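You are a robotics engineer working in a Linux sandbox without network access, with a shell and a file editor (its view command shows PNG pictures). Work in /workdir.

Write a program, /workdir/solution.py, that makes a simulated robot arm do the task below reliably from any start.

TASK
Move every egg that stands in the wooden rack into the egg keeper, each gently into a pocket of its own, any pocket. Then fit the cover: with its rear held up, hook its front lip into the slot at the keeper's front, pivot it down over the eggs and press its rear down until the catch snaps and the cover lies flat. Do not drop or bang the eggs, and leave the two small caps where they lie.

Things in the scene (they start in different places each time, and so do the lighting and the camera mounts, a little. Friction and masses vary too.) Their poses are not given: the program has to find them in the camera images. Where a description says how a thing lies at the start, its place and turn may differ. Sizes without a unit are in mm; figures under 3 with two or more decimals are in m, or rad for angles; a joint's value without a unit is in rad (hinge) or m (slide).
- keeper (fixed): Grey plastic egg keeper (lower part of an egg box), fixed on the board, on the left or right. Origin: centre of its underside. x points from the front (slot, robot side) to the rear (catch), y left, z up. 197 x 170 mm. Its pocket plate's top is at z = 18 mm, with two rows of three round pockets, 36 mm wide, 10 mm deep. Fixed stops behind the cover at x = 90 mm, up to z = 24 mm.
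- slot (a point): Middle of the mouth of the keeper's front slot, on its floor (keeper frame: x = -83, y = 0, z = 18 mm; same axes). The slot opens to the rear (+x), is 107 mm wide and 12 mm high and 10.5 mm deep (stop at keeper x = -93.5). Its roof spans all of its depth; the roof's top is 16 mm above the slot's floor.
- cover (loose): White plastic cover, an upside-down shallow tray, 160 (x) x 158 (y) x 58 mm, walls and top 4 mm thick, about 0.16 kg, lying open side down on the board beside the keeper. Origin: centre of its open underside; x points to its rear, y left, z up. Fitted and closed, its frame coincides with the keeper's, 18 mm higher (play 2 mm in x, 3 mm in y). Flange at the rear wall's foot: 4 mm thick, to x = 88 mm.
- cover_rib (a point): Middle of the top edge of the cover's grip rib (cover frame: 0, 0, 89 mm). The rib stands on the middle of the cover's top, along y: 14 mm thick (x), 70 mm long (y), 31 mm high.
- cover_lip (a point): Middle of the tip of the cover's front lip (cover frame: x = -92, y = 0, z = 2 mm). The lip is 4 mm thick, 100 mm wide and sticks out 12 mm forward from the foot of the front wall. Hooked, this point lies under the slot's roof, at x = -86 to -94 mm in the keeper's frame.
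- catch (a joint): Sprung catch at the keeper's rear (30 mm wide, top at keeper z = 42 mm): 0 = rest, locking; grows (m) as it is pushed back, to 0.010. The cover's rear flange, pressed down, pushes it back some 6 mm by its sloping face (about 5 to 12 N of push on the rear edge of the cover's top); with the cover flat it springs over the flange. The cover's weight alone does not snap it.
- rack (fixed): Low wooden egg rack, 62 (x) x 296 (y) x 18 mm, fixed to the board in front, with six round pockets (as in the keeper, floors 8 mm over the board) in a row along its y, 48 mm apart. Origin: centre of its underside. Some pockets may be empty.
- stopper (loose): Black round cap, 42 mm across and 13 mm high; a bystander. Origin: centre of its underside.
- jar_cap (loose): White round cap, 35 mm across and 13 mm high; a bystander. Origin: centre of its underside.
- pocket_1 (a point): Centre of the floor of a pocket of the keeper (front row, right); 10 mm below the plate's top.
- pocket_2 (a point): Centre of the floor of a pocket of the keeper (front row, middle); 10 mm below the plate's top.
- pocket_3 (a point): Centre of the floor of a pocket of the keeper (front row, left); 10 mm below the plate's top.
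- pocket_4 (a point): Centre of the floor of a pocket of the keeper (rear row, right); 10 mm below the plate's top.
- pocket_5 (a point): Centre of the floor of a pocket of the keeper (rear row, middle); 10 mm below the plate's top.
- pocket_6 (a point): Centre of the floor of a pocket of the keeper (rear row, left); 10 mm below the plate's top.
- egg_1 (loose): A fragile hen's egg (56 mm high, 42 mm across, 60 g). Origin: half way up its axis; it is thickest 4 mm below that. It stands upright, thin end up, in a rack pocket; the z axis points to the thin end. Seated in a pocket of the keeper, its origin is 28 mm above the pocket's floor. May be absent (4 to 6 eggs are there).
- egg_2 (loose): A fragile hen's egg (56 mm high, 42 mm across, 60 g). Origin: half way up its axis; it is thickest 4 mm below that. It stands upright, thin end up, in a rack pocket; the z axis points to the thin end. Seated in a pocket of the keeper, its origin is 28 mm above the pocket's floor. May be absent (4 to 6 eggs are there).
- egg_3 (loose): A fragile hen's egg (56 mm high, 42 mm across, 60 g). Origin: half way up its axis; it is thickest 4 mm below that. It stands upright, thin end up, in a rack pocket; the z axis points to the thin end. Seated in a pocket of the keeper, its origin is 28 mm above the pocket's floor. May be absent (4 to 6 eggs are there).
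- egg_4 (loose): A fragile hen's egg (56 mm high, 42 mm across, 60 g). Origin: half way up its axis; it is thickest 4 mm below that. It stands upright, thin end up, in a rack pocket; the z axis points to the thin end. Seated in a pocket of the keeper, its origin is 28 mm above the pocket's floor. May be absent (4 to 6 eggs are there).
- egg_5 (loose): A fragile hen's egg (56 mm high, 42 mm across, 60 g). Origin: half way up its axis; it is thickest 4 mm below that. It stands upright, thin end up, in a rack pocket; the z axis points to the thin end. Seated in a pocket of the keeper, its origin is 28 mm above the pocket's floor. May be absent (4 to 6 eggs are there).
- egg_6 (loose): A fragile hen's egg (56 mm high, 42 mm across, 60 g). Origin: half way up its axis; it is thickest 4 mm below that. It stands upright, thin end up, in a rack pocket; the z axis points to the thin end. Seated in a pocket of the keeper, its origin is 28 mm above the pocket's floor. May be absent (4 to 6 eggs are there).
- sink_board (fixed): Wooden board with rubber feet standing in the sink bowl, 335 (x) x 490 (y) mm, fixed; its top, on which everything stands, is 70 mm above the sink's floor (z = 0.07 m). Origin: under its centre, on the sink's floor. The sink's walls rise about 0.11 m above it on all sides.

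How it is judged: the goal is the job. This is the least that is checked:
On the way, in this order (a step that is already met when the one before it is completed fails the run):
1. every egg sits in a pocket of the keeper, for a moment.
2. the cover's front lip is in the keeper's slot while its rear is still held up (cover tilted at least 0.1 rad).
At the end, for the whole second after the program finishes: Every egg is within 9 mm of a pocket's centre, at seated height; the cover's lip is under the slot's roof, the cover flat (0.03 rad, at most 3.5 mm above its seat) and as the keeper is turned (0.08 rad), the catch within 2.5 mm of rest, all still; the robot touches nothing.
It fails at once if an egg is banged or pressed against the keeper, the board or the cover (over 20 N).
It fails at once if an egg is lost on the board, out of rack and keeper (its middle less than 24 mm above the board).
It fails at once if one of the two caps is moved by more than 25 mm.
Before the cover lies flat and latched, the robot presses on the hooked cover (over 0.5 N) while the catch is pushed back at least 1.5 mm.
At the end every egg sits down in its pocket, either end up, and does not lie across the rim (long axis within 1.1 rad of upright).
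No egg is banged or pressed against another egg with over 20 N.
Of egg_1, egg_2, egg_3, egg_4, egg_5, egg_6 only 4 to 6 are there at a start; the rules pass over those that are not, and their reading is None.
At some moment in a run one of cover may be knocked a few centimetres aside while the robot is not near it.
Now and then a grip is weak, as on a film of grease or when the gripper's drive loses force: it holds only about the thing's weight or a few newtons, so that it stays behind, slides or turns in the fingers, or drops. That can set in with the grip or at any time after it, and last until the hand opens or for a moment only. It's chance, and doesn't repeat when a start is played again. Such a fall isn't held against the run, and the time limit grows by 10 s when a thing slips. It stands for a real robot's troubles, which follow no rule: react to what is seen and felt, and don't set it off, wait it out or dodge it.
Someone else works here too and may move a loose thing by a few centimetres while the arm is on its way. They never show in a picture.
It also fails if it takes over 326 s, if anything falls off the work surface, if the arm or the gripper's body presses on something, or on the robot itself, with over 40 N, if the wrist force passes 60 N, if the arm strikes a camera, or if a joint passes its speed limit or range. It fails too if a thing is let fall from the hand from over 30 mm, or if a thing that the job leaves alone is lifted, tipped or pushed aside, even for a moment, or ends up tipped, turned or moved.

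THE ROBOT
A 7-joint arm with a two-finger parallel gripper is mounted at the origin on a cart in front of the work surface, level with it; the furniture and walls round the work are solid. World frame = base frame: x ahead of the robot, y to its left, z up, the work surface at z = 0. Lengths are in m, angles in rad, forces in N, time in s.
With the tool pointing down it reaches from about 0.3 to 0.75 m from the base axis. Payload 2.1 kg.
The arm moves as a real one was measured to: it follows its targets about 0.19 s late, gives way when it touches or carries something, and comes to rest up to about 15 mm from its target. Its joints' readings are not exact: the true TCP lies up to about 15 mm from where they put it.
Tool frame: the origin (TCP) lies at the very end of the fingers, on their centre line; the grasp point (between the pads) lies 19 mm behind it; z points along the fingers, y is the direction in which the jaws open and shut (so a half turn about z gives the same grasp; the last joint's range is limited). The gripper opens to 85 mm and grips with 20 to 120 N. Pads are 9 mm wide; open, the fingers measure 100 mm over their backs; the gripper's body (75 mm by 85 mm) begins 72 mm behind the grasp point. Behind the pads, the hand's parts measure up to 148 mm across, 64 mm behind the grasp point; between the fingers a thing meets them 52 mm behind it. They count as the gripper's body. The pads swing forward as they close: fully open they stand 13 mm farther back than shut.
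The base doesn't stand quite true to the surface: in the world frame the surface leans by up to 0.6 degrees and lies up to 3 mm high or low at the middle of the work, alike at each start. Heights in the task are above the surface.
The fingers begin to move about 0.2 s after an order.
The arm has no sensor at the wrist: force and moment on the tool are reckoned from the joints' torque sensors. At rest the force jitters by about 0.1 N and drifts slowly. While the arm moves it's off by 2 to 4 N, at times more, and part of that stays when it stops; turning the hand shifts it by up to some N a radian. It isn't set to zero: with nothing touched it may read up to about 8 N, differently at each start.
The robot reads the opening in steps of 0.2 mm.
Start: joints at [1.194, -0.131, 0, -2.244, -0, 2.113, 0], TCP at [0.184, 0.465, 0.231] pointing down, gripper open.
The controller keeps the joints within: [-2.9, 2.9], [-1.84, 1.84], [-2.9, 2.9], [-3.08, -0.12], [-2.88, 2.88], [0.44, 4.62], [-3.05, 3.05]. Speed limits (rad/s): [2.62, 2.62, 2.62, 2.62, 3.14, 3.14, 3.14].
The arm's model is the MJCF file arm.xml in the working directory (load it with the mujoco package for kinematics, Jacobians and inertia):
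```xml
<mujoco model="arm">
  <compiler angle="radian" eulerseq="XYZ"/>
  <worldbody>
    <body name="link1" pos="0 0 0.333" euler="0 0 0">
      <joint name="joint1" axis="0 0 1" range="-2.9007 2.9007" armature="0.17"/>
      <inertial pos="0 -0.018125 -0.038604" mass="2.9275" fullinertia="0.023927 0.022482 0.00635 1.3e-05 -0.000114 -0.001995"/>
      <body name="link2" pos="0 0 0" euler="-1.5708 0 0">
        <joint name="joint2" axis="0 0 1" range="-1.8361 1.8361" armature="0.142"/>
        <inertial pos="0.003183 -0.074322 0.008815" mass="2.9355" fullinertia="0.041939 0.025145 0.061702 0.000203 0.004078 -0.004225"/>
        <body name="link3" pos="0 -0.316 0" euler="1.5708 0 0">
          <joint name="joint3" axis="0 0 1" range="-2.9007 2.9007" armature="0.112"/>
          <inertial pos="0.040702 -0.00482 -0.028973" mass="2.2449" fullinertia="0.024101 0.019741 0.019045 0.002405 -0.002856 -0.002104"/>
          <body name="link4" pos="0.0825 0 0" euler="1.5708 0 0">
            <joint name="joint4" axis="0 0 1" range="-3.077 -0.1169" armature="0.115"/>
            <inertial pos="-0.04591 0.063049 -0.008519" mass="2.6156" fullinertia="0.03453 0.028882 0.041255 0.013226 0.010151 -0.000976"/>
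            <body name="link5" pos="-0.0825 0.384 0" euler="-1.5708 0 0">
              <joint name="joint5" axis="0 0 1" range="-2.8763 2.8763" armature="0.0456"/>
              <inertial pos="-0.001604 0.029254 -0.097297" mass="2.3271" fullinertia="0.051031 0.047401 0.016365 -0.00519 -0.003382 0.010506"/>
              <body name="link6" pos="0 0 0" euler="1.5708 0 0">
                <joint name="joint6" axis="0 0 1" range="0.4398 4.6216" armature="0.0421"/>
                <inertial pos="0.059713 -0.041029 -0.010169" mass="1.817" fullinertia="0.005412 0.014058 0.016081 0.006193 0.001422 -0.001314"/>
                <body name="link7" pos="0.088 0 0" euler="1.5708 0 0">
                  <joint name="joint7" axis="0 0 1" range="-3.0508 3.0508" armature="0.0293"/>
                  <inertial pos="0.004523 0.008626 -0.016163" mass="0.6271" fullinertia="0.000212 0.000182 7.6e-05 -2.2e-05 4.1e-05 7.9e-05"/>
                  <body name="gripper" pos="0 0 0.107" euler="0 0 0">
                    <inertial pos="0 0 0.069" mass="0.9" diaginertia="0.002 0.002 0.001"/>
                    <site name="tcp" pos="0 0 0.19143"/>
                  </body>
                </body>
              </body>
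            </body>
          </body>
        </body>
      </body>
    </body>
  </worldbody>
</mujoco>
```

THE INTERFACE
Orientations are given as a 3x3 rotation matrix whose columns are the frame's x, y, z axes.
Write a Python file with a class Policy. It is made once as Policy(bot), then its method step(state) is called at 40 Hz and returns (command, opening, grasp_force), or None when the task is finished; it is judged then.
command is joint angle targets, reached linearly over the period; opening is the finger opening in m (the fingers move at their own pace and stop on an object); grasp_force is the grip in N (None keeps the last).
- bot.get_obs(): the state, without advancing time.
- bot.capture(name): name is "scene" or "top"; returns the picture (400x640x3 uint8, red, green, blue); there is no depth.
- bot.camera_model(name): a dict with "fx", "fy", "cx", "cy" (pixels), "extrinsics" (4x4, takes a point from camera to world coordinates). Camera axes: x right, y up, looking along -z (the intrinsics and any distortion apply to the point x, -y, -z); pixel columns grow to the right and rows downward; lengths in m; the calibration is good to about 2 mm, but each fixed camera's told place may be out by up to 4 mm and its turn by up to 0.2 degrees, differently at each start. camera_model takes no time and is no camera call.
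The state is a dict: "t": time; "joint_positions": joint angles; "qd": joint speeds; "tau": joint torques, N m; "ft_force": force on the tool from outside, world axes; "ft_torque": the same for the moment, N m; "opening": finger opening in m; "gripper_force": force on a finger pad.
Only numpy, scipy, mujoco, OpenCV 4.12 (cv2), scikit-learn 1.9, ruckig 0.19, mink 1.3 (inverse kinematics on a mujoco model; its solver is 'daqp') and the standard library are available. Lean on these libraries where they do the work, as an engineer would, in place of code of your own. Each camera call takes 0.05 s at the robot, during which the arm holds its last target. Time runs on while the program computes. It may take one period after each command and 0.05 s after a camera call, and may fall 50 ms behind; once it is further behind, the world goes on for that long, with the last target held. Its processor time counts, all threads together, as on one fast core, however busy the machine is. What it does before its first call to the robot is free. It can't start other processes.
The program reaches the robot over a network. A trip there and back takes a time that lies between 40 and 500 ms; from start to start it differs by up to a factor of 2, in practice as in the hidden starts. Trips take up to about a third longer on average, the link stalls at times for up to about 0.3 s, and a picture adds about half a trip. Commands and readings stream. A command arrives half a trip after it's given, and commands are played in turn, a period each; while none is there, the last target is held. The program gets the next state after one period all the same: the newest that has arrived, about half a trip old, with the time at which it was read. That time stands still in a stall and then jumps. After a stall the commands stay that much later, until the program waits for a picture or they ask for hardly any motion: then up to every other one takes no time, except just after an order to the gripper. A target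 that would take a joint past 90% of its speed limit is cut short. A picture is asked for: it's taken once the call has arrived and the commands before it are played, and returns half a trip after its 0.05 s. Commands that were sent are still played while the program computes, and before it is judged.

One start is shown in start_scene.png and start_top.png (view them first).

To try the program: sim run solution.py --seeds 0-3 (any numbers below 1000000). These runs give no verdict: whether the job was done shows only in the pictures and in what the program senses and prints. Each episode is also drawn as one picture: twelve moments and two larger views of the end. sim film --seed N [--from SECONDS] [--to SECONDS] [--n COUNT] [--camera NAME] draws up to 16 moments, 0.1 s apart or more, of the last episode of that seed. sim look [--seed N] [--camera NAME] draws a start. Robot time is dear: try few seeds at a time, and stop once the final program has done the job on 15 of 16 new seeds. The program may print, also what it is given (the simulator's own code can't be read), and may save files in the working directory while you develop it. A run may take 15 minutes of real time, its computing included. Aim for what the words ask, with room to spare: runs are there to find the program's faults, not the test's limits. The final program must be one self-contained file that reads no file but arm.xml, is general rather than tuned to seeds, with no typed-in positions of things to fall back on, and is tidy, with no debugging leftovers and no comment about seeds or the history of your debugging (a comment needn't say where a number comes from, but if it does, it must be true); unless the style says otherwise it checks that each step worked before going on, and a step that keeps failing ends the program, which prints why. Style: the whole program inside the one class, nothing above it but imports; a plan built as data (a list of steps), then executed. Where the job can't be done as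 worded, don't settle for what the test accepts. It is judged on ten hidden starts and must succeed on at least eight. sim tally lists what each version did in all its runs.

View /workdir/start_scene.png

View /workdir/start_top.png

```bash
cd /workdir; ls -la; sim --help; sim run --help; sim look --help; sim film --help; nproc; python -V
```

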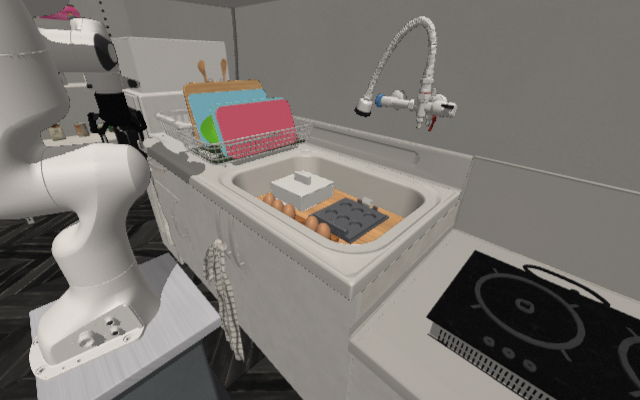

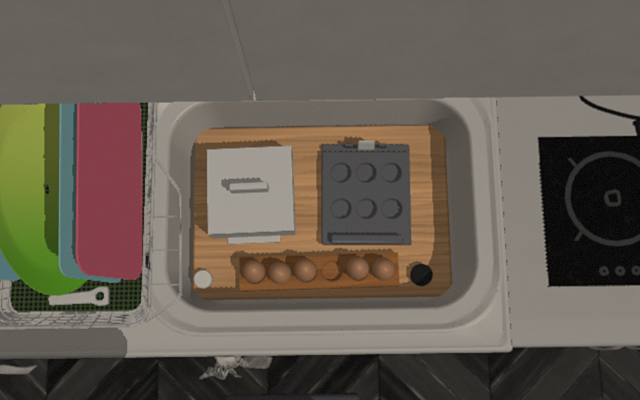

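```text
total 692
drwxr-xr-x  3 agent agent   4096 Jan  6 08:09 .
drwxr-xr-x 23 root  root    4096 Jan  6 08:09 ..
-rw-r--r--  1 agent agent   2519 Jan  1  1970 arm.xml
drwxr-xr-x  2 agent agent   4096 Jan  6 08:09 pics
-rw-r--r--  1 agent agent 352015 Jan  1  1970 start_scene.png
-rw-r--r--  1 agent agent 337265 Jan  1  1970 start_top.png
usage: sim [-h] {run,look,film,tally} ...

positional arguments:
  {run,look,film,tally}

options:
  -h, --help            show this help message and exit
usage: sim run [-h] [--seeds SEEDS] [--film] program

positional arguments:
  program

options:
  -h, --help     show this help message and exit
  --seeds SEEDS
  --film
usage: sim look [-h] [--seed SEED] [--camera CAMERA]

options:
  -h, --help       show this help message and exit
  --seed SEED
  --camera CAMERA
usage: sim film [-h] [--seed SEED] [--from START] [--to STOP] [--n N]
                [--camera CAMERA]

options:
  -h, --help       show this help message and exit
  --seed SEED
  --from START
  --to STOP
  --n N
  --camera CAMERA
4
Python 3.13.15
```

```bash
cd /workdir; mkdir -p data; for s in 1 2 3; do sim look --seed $s --camera top; done; ls pics
cat > probe.py <<'E'
import numpy as np, cv2, pickle, time, os
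class Policy:
    def __init__(s,bot):
        s.bot=bot
        d={}
        for n in ('top','scene'):
            d[n]=bot.capture(n); d[n+'_m']=bot.camera_model(n)
        d['obs']=bot.get_obs()
        k=len(os.listdir('data'))
        print(k,d['top_m'],d['scene_m'],d['obs'])
        pickle.dump(d,open(f'data/s{time.time():.3f}.pkl','wb'))
    def step(s,st): return None
E
time sim run probe.py --seeds 0-1; ls data pics
```

```text
picture: /workdir/pics/look_1.png
picture: /workdir/pics/look_2.png
picture: /workdir/pics/look_3.png
look_1.png
look_2.png
look_3.png
seed 0: ran (1.89 s)
  peaks (forces smoothed over 0.04 s; joint_speed as a share of its limit): {'wrist_N': 0.04, 'joint_speed': 0.0}
  printed:
    1 {'fx': 715.3314891369694, 'fy': 715.3314891369694, 'cx': 320.80172076630856, 'cy': 204.1070801856599, 'extrinsics': array([[ 0.00401327,  0.98657605, -0.16325316,  0.33141125],
           [-0.9999427 ,  0.00557944,  0.00913613, -0.05416037],
           [ 0.00992435,  0.16320714,  0.98654191,  1.41026044],
           [ 0.        ,  0.        ,  0.        ,  1.        ]])} {'fx': 269.5056809453347, 'fy': 269.5056809453347, 'cx': 320.66962984684056, 'cy': 196.84972546392788, 'extrinsics': array([[ 0.67574115,  0.36762182, -0.6389273 , -0.01118389],
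           [-0.73688395,  0.31408644, -0.59862488, -0.59489828],
           [-0.01938917,  0.87533074,  0.48313575,  0.5145123 ],
           [ 0.        ,  0.        ,  0.        ,  1.        ]])} {'t': 0.5083, 'joint_positions': array([ 1.19400277e+00, -1.32052138e-01, -5.18919564e-04, -2.24343712e+00,
            1.66832253e-05,  2.11260368e+00,  8.91740666e-06]), 'qd': array([-8.90606450e-04, -1.22166033e-03,  8.00439871e-05, -8.83400891e-05,
            1.60088969e-03, -2.72752888e-04,  5.19232973e-04]), 'tau': array([  0.7577794 , -27.10579258,   0.64854156,  23.24818093,
             0.92338459,   2.07512531,  -0.0939704 ]), 'ft_force': array([ 1.34519016,  1.20993287, -2.15865354]), 'ft_torque': array([ 0.13340489, -0.31489616, -0.09020558]), 'gripper_force': 0.0, 'opening': 0.085428}
seed 1: ran (1.9 s)
  peaks (forces smoothed over 0.04 s; joint_speed as a share of its limit): {'wrist_N': 0.04, 'joint_speed': 0.0}
  printed:
    0 {'fx': 715.3314891369694, 'fy': 715.3314891369694, 'cx': 320.80172076630856, 'cy': 204.1070801856599, 'extrinsics': array([[-0.01925695,  0.99013695, -0.13877313,  0.33367205],
           [-0.99973162, -0.01728109,  0.0154291 , -0.0656275 ],
           [ 0.01287878,  0.13903301,  0.990204  ,  1.40746016],
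           [ 0.        ,  0.        ,  0.        ,  1.        ]])} {'fx': 269.5056809453347, 'fy': 269.5056809453347, 'cx': 320.66962984684056, 'cy': 196.84972546392788, 'extrinsics': array([[ 0.67783535,  0.35065957, -0.64620206,  0.00410439],
           [-0.73519564,  0.3294507 , -0.59241   , -0.57706321],
           [ 0.00515748,  0.87664138,  0.48111672,  0.5190211 ],
           [ 0.        ,  0.        ,  0.        ,  1.        ]])} {'t': 0.525, 'joint_positions': array([ 1.19399215e+00, -1.32072796e-01, -5.55690663e-04, -2.24341744e+00,
            1.75549804e-05,  2.11262076e+00,  2.09232141e-06]), 'qd': array([-0.00088833,  0.00117731,  0.0006463 , -0.00237876, -0.00107207,
           -0.00178603, -0.00063846]), 'tau': array([  0.6313075 , -26.44669021,   0.62368759,  23.90503744,
             0.70150575,   2.7392216 ,  -0.2366337 ]), 'ft_force': array([-0.13390749, -2.18236916, -0.58995187]), 'ft_torque': array([-0.10054783,  0.0381059 , -0.09687339]), 'gripper_force': 0.0, 'opening': 0.085428}
2 run
data:
s1799223102.624.pkl
s1799223104.739.pkl

pics:
look_1.png
look_2.png
look_3.png

real	0m27.704s
user	0m0.027s
sys	0m0.033s
```

```bash
cd /workdir; sim run probe.py --seeds 2-11 | grep seed; cat > v.py <<'E'
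import pickle,glob,cv2,numpy as np
D=[pickle.load(open(f,'rb')) for f in sorted(glob.glob('data/s*.pkl'))]
ims=[cv2.resize(d['top'][80:340,150:500,::-1],None,fx=1.5,fy=1.5,interpolation=cv2.INTER_CUBIC) for d in D]
cv2.imwrite('pics/all.png',np.vstack([np.hstack(ims[i:i+3]) for i in range(0,12,3)]))
cv2.imwrite('pics/big.png',cv2.resize(D[0]['top'][80:340,150:500,::-1],None,fx=4,fy=4,interpolation=cv2.INTER_NEAREST))
cv2.imwrite('pics/bigs.png',cv2.resize(D[0]['scene'][110:290,200:480,::-1],None,fx=5,fy=5,interpolation=cv2.INTER_NEAREST))
E
python v.py
```

View /workdir/pics/all.png

View /workdir/pics/big.png

View /workdir/pics/bigs.png

```text
seed 2: ran (1.87 s)
seed 3: ran (1.87 s)
seed 4: ran (1.82 s)
seed 5: ran (1.72 s)
seed 6: ran (1.95 s)
seed 7: ran (1.98 s)
seed 8: ran (1.74 s)
seed 9: ran (1.82 s)
seed 10: ran (1.76 s)
seed 11: ran (1.97 s)
```

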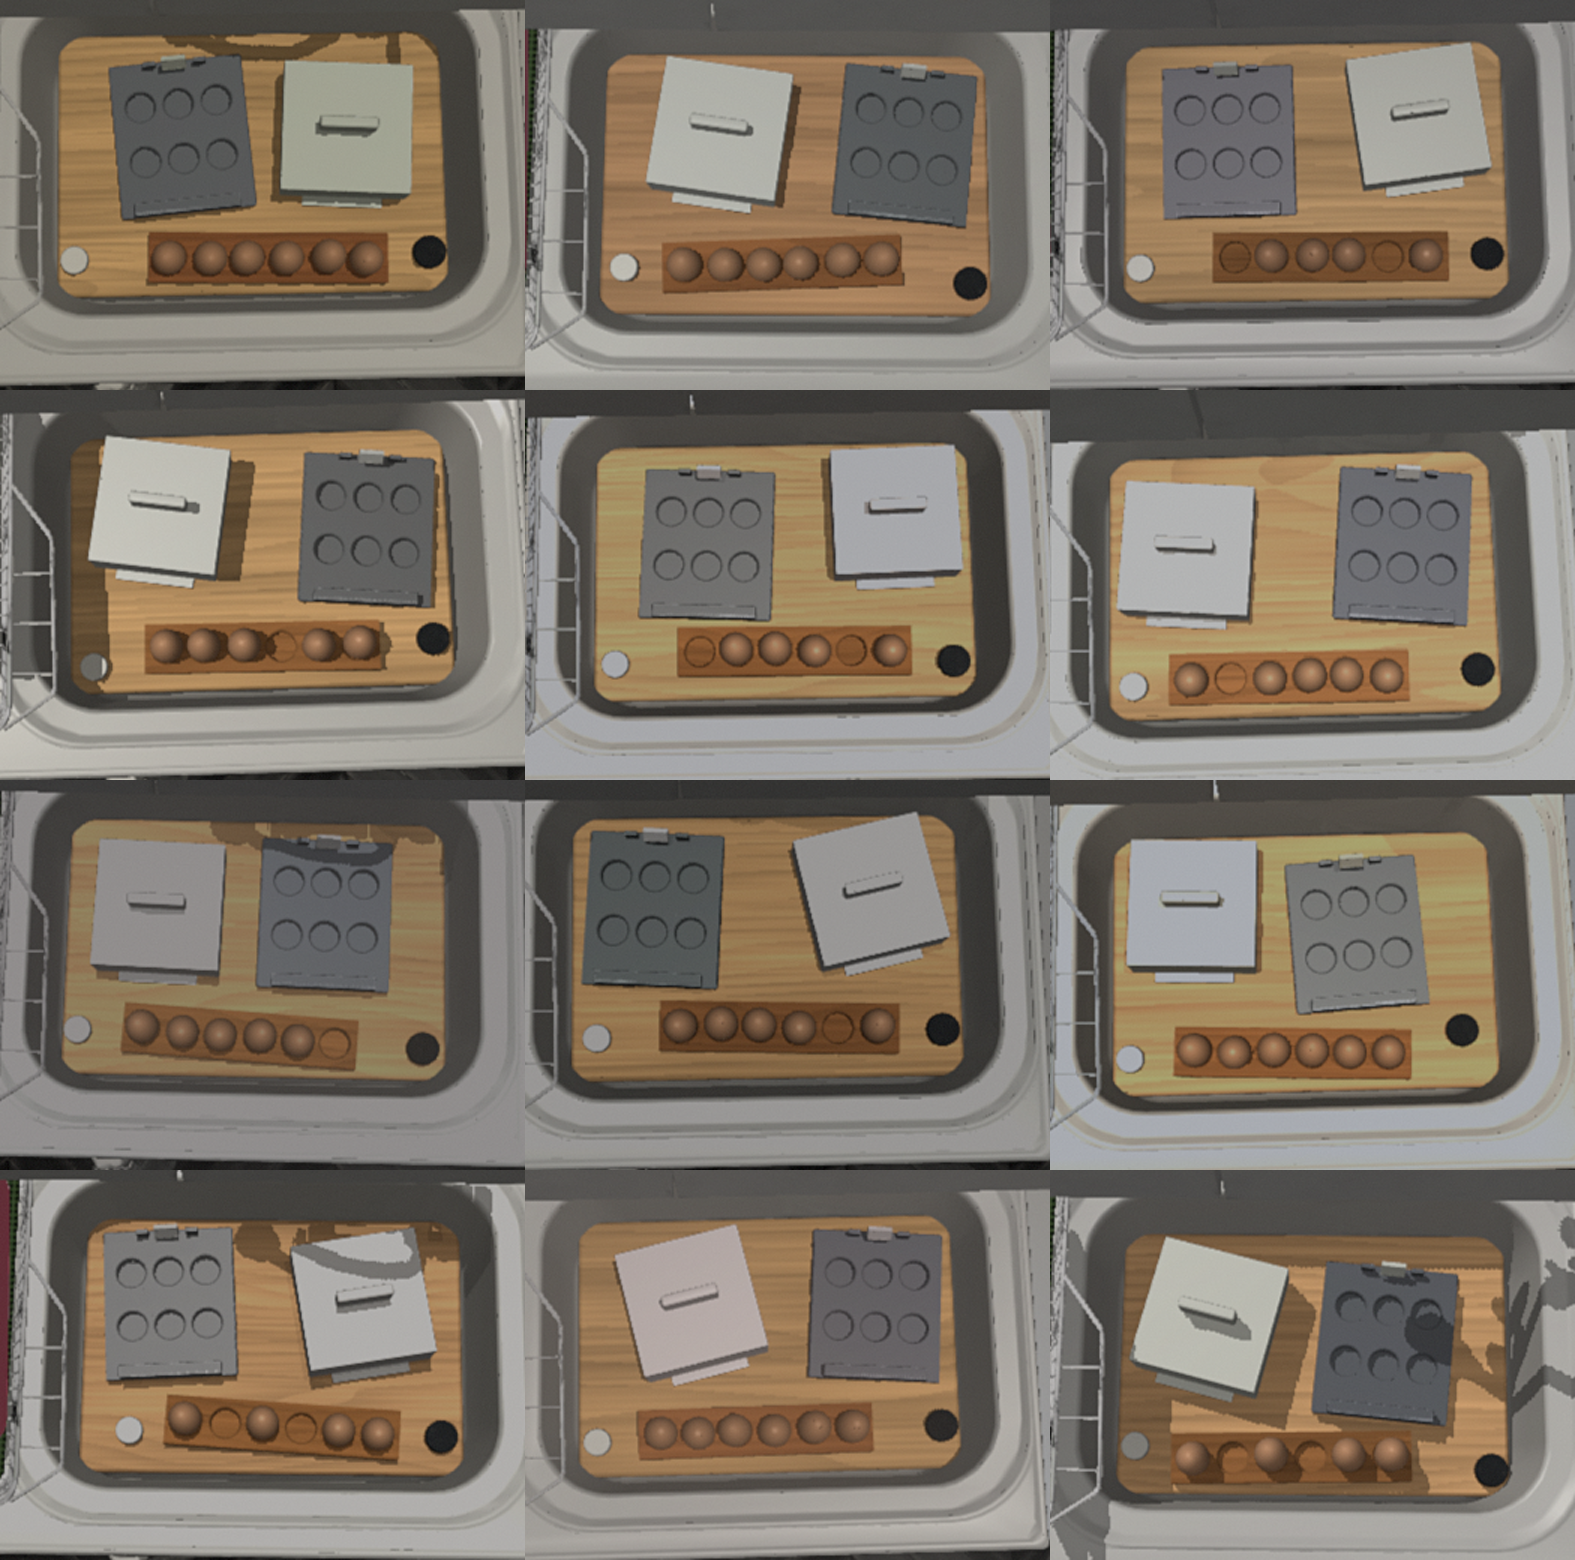

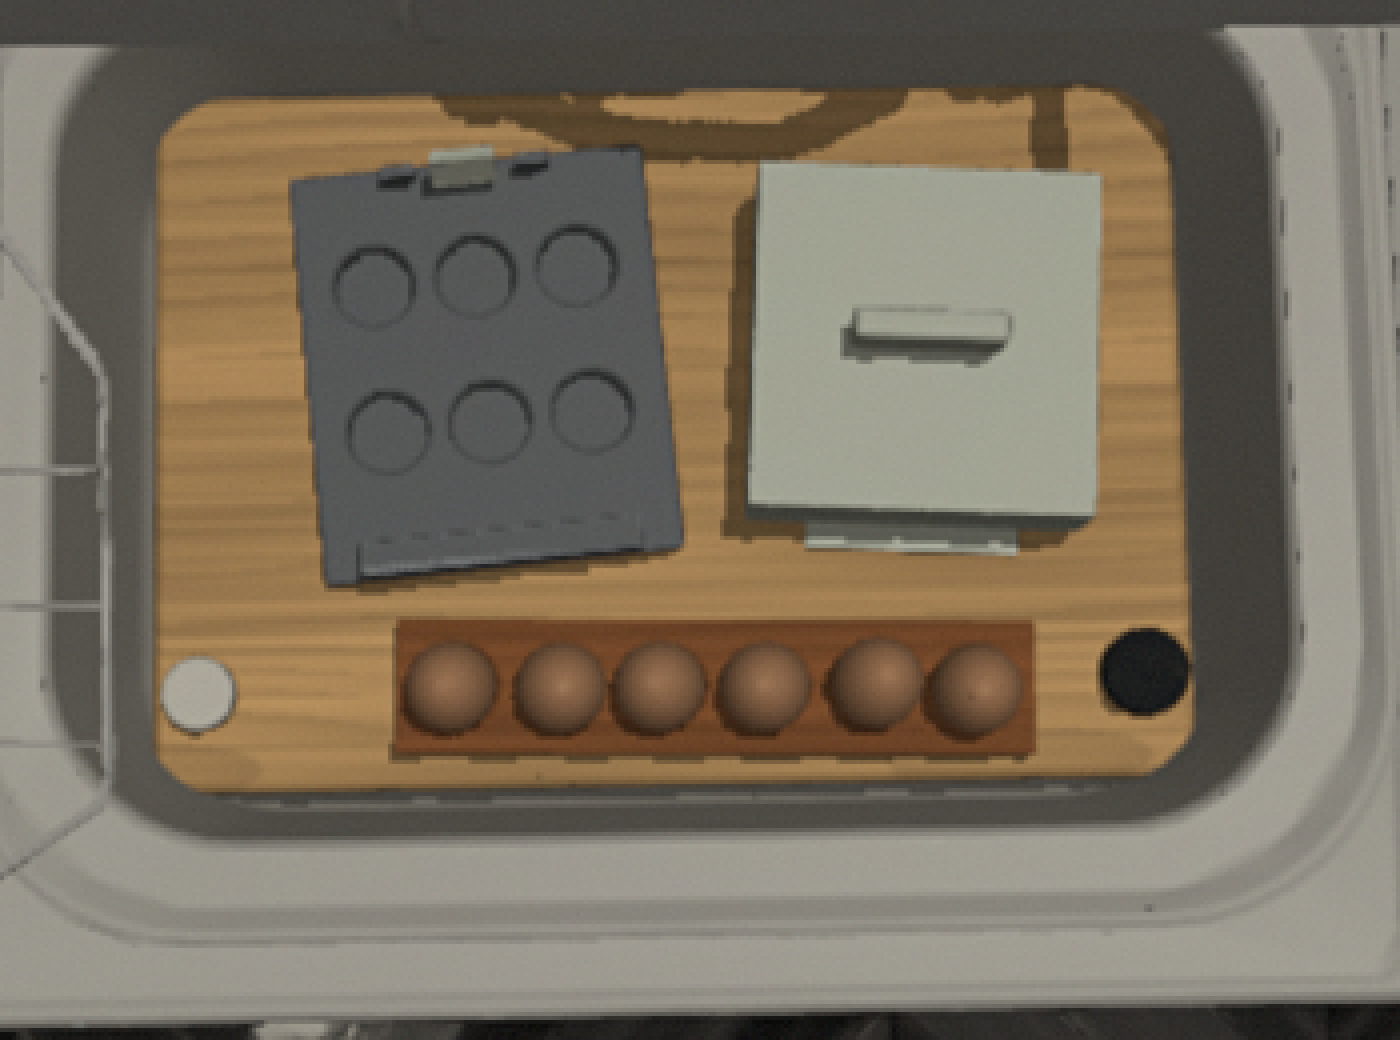

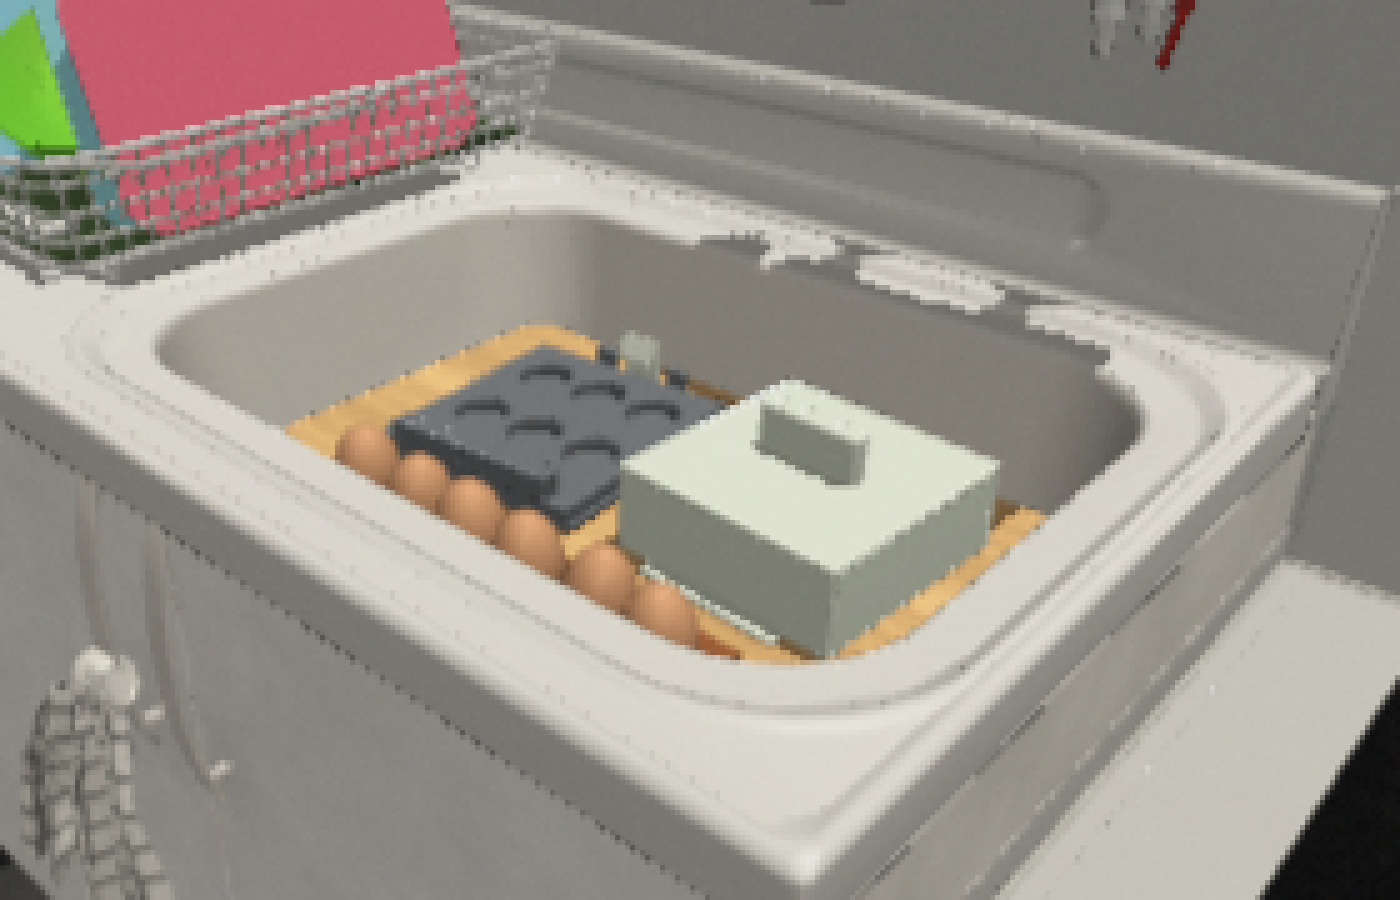

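```bash
cd /workdir; cat > util.py <<'E'
import pickle,glob,cv2,numpy as np
def load(): return [pickle.load(open(f,'rb')) for f in sorted(glob.glob('data/s*.pkl'))]
def proj(m,P):
    E=m['extrinsics']; c=(np.asarray(P)-E[:3,3])@E[:3,:3]
    return np.stack([m['cx']+m['fx']*c[...,0]/-c[...,2], m['cy']-m['fy']*c[...,1]/-c[...,2]],-1)
def ray(m,u,v):
    E=m['extrinsics']; d=E[:3,:3]@np.array([(u-m['cx'])/m['fx'],-(v-m['cy'])/m['fy'],-1]); return E[:3,3],d/np.linalg.norm(d)
def rect(im,m,z,x0=.25,x1=.8,y0=-.42,y1=.32,r=.0005,grid=True):
    X,Y=np.meshgrid(np.arange(x1,x0,-r),np.arange(y1,y0,-r),indexing='ij')
    uv=proj(m,np.stack([X,Y,X*0+z],-1)).astype(np.float32)
    o=cv2.remap(im,uv[...,0],uv[...,1],cv2.INTER_CUBIC)[...,::-1].copy()
    if grid:
      for x in np.arange(np.ceil(x0*20)/20,x1,.05): cv2.line(o,(0,int(round((x1-x)/r))),(o.shape[1],int(round((x1-x)/r))),(0,255,0),1); cv2.putText(o,'%.2f'%x,(0,int((x1-x)/r)),0,.5,(0,0,255))
      for y in np.arange(np.ceil(y0*20)/20,y1,.05): cv2.line(o,(int(round((y1-y)/r)),0),(int(round((y1-y)/r)),o.shape[0]),(0,255,0),1); cv2.putText(o,'%.2f'%y,(int((y1-y)/r),12),0,.5,(0,0,255))
    return o
E
python -c "
from util import *
D=load()
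cv2.imwrite('pics/a.png',rect(D[2]['top'],D[2]['top_m'],.088))
cv2.imwrite('pics/b.png',rect(D[2]['top'],D[2]['top_m'],.18))
cv2.imwrite('pics/c.png',np.vstack([np.hstack([D[i+j]['scene'][:,:,::-1] for j in (0,1)]) for i in (0,2,4)]))
for d in D: print(d['top_m']['extrinsics'][:3,3],d['scene_m']['extrinsics'][:3,3],d['obs']['t'])
"; sim look --seed 1 --camera foo
```

View /workdir/pics/a.png

View /workdir/pics/b.png

View /workdir/pics/c.png

```text
[ 0.33367205 -0.0656275   1.40746016] [ 0.00410439 -0.57706321  0.5190211 ] 0.525
[ 0.33141125 -0.05416037  1.41026044] [-0.01118389 -0.59489828  0.5145123 ] 0.5083
[ 0.33358861 -0.07257963  1.42948658] [-0.00636248 -0.58547418  0.52915443] 0.4917
[ 0.31808768 -0.07199395  1.43408352] [-0.01524886 -0.59672963  0.52508592] 0.4917
[ 0.30913892 -0.06638018  1.43426437] [-0.00524331 -0.56848754  0.5164344 ] 0.3667
[ 0.33546172 -0.06714948  1.40495039] [ 3.01762720e-04 -5.73984678e-01  5.38849263e-01] 0.45
[ 0.31780506 -0.08560644  1.43391099] [ 0.00597274 -0.56851635  0.54001331] 0.5583
[ 0.33550965 -0.0556739   1.4035951 ] [-0.02457198 -0.58989505  0.51263435] 0.5917
[ 0.30809399 -0.05904942  1.4240974 ] [-0.02728917 -0.57647125  0.53580434] 0.3917
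[ 0.30548962 -0.07231676  1.4302688 ] [-0.01342825 -0.56379771  0.51579013] 0.45
[ 0.3215871  -0.06888698  1.43739688] [-0.02431895 -0.57556199  0.51372802] 0.3917
[ 0.31126275 -0.06804296  1.40450367] [-0.02360236 -0.57152624  0.5367311 ] 0.5833
refused: cameras: scene, top
```

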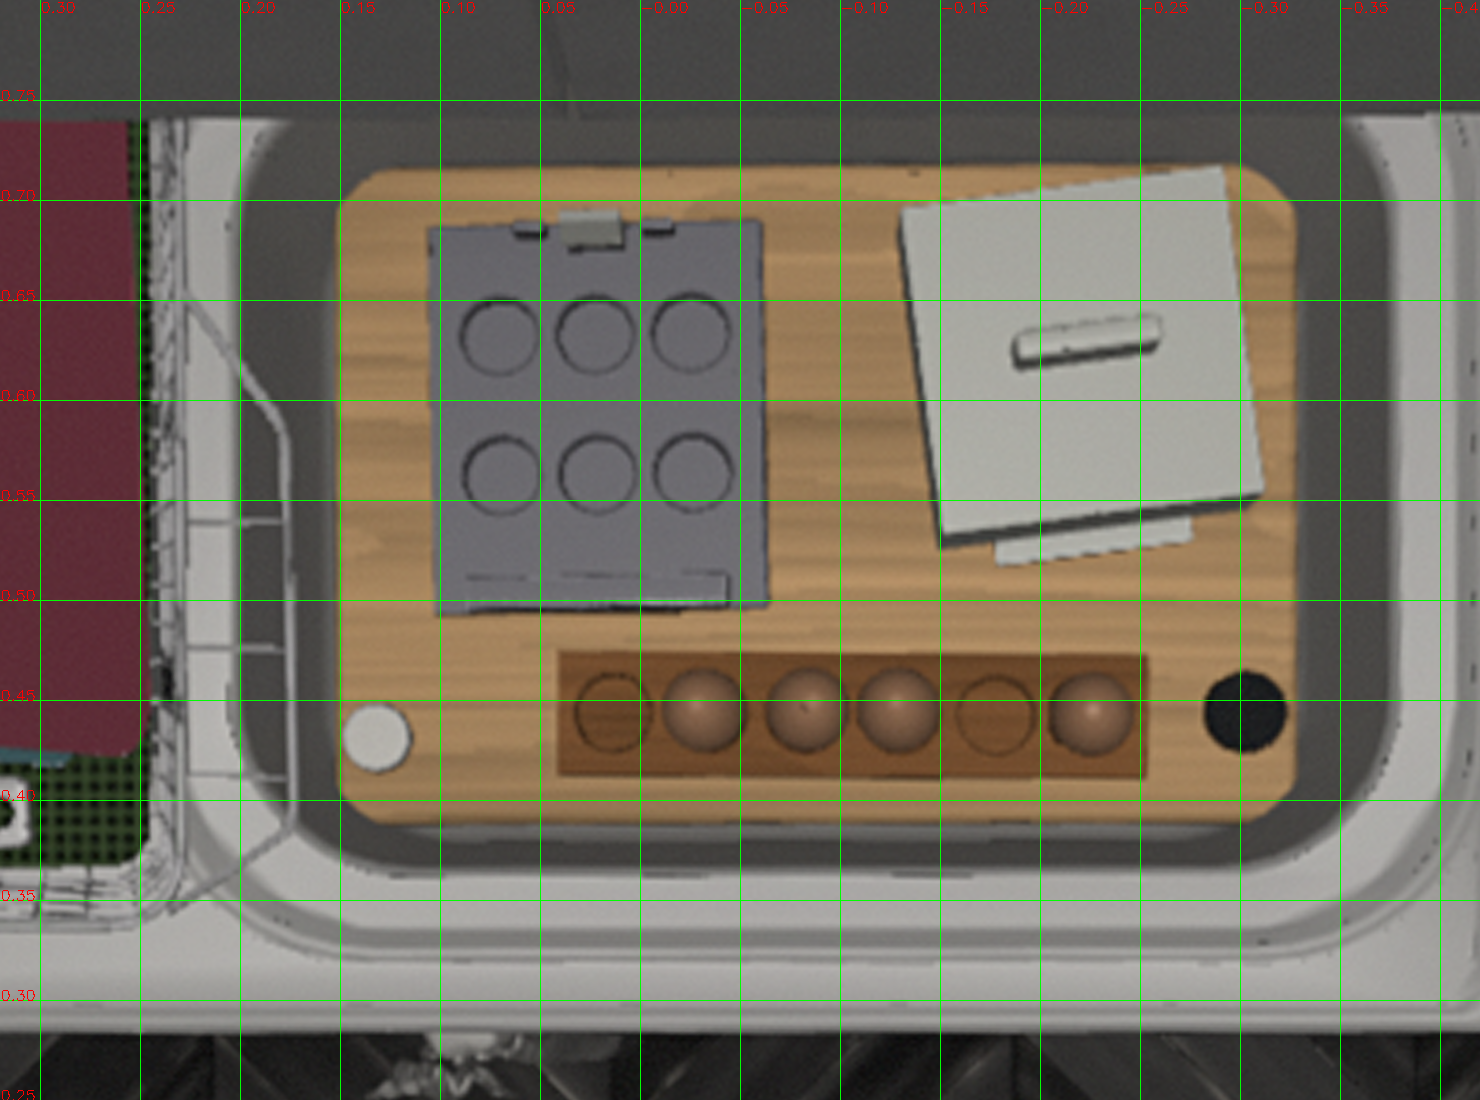

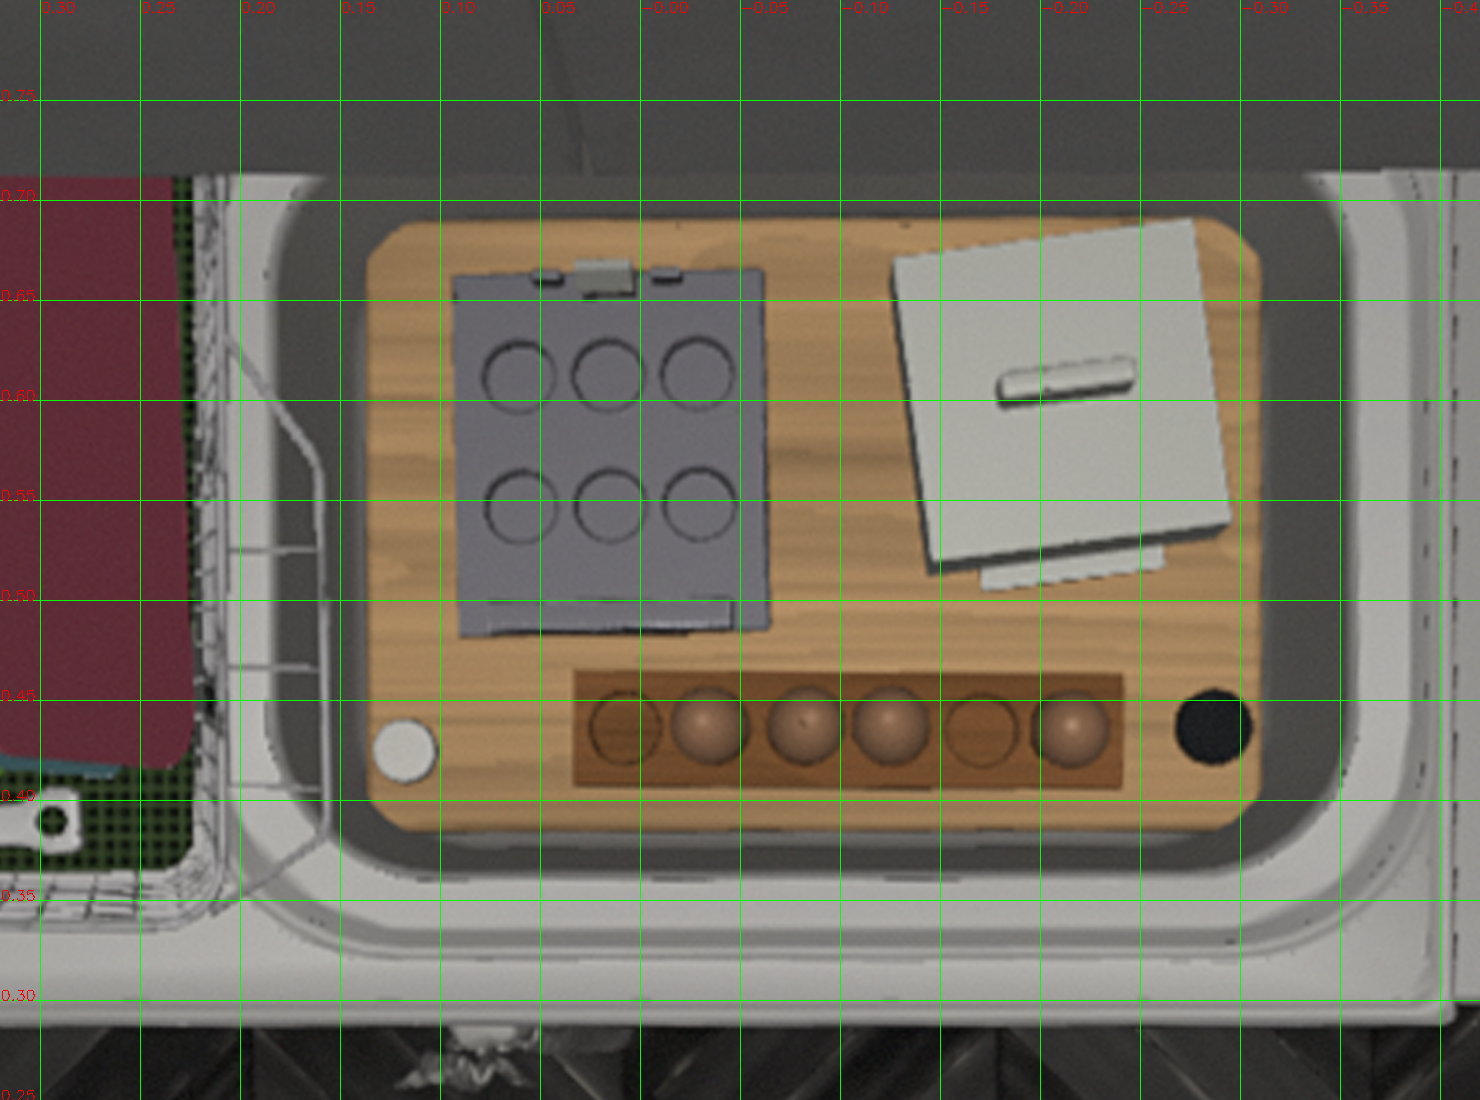

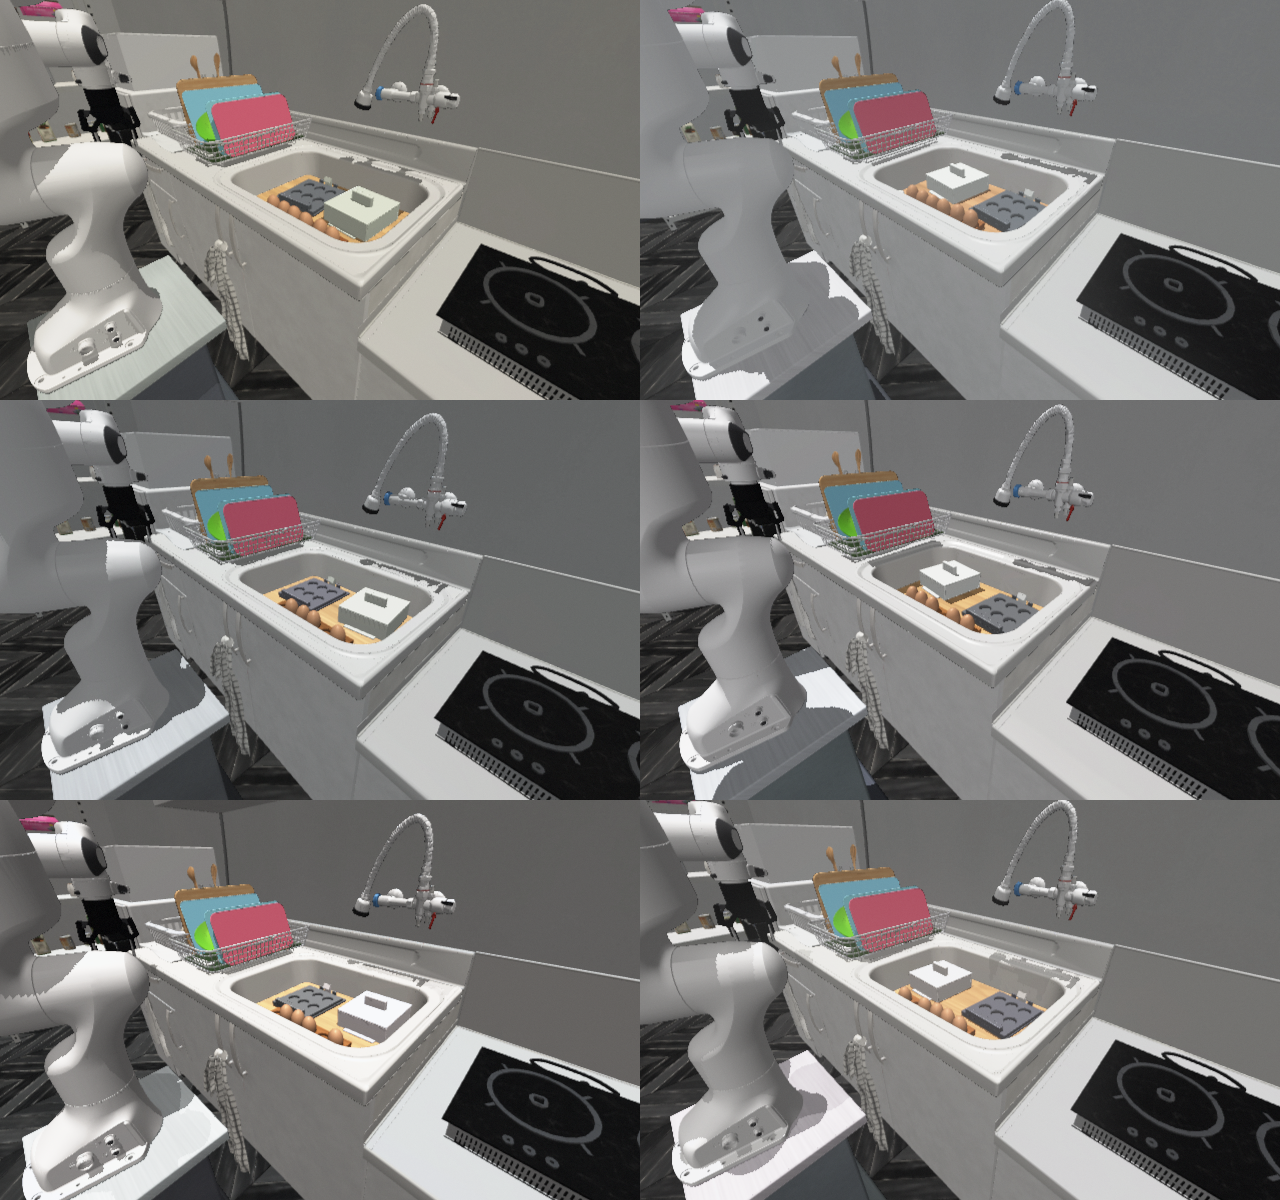

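```bash
cd /workdir; cat > tri.py <<'E'
from util import *
D=load()
def tri(u,v,h=9):
    g=lambda d:cv2.resize(cv2.cvtColor(d['scene'],cv2.COLOR_RGB2GRAY),None,fx=4,fy=4,interpolation=cv2.INTER_CUBIC)
    T=g(D[0])[4*(v-h):4*(v+h+1),4*(u-h):4*(u+h+1)]
    A=np.zeros((3,3));b=np.zeros(3);R=[]
    for d in D:
        G=g(d);u0=max(0,u-40);v0=max(0,v-40)
        r=cv2.matchTemplate(G[4*v0:4*(v+40),4*u0:4*(u+40)],T,cv2.TM_CCOEFF_NORMED)
        _,mx,_,l=cv2.minMaxLoc(r)
        if mx<.75: continue
        o,dd=ray(d['scene_m'],u0+l[0]/4+h,v0+l[1]/4+h);M=np.eye(3)-np.outer(dd,dd);A+=M;b+=M@o;R.append(1)
    return np.linalg.solve(A,b).round(3),len(R)
for n,p in dict(nozzle=(362,102),arc=(415,14),valve=(450,98),red=(433,115),pink=(287,97),pinkL=(213,101),blue=(182,86)).items(): print(n,tri(*p))
o,d=ray(D[0]['scene_m'],362,102)
for t in (.9,1,1.1,1.2): print(o+d*t)
E
python tri.py
```

```text
nozzle (array([ 0.725, -0.082,  0.378]), 12)
arc (array([ 0.757, -0.199,  0.598]), 12)
valve (array([ 0.763, -0.326,  0.412]), 12)
red (array([ 0.783, -0.284,  0.36 ]), 12)
pink (array([0.794, 0.345, 0.34 ]), 4)
pinkL (array([ 0.06 , -0.434,  0.502]), 12)
blue (array([0.441, 0.522, 0.398]), 12)
[ 0.73808288 -0.07662452  0.37467185]
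[ 0.81963605 -0.02102022  0.35863305]
[0.90118921 0.03458407 0.34259424]
[0.98274238 0.09018837 0.32655544]
```

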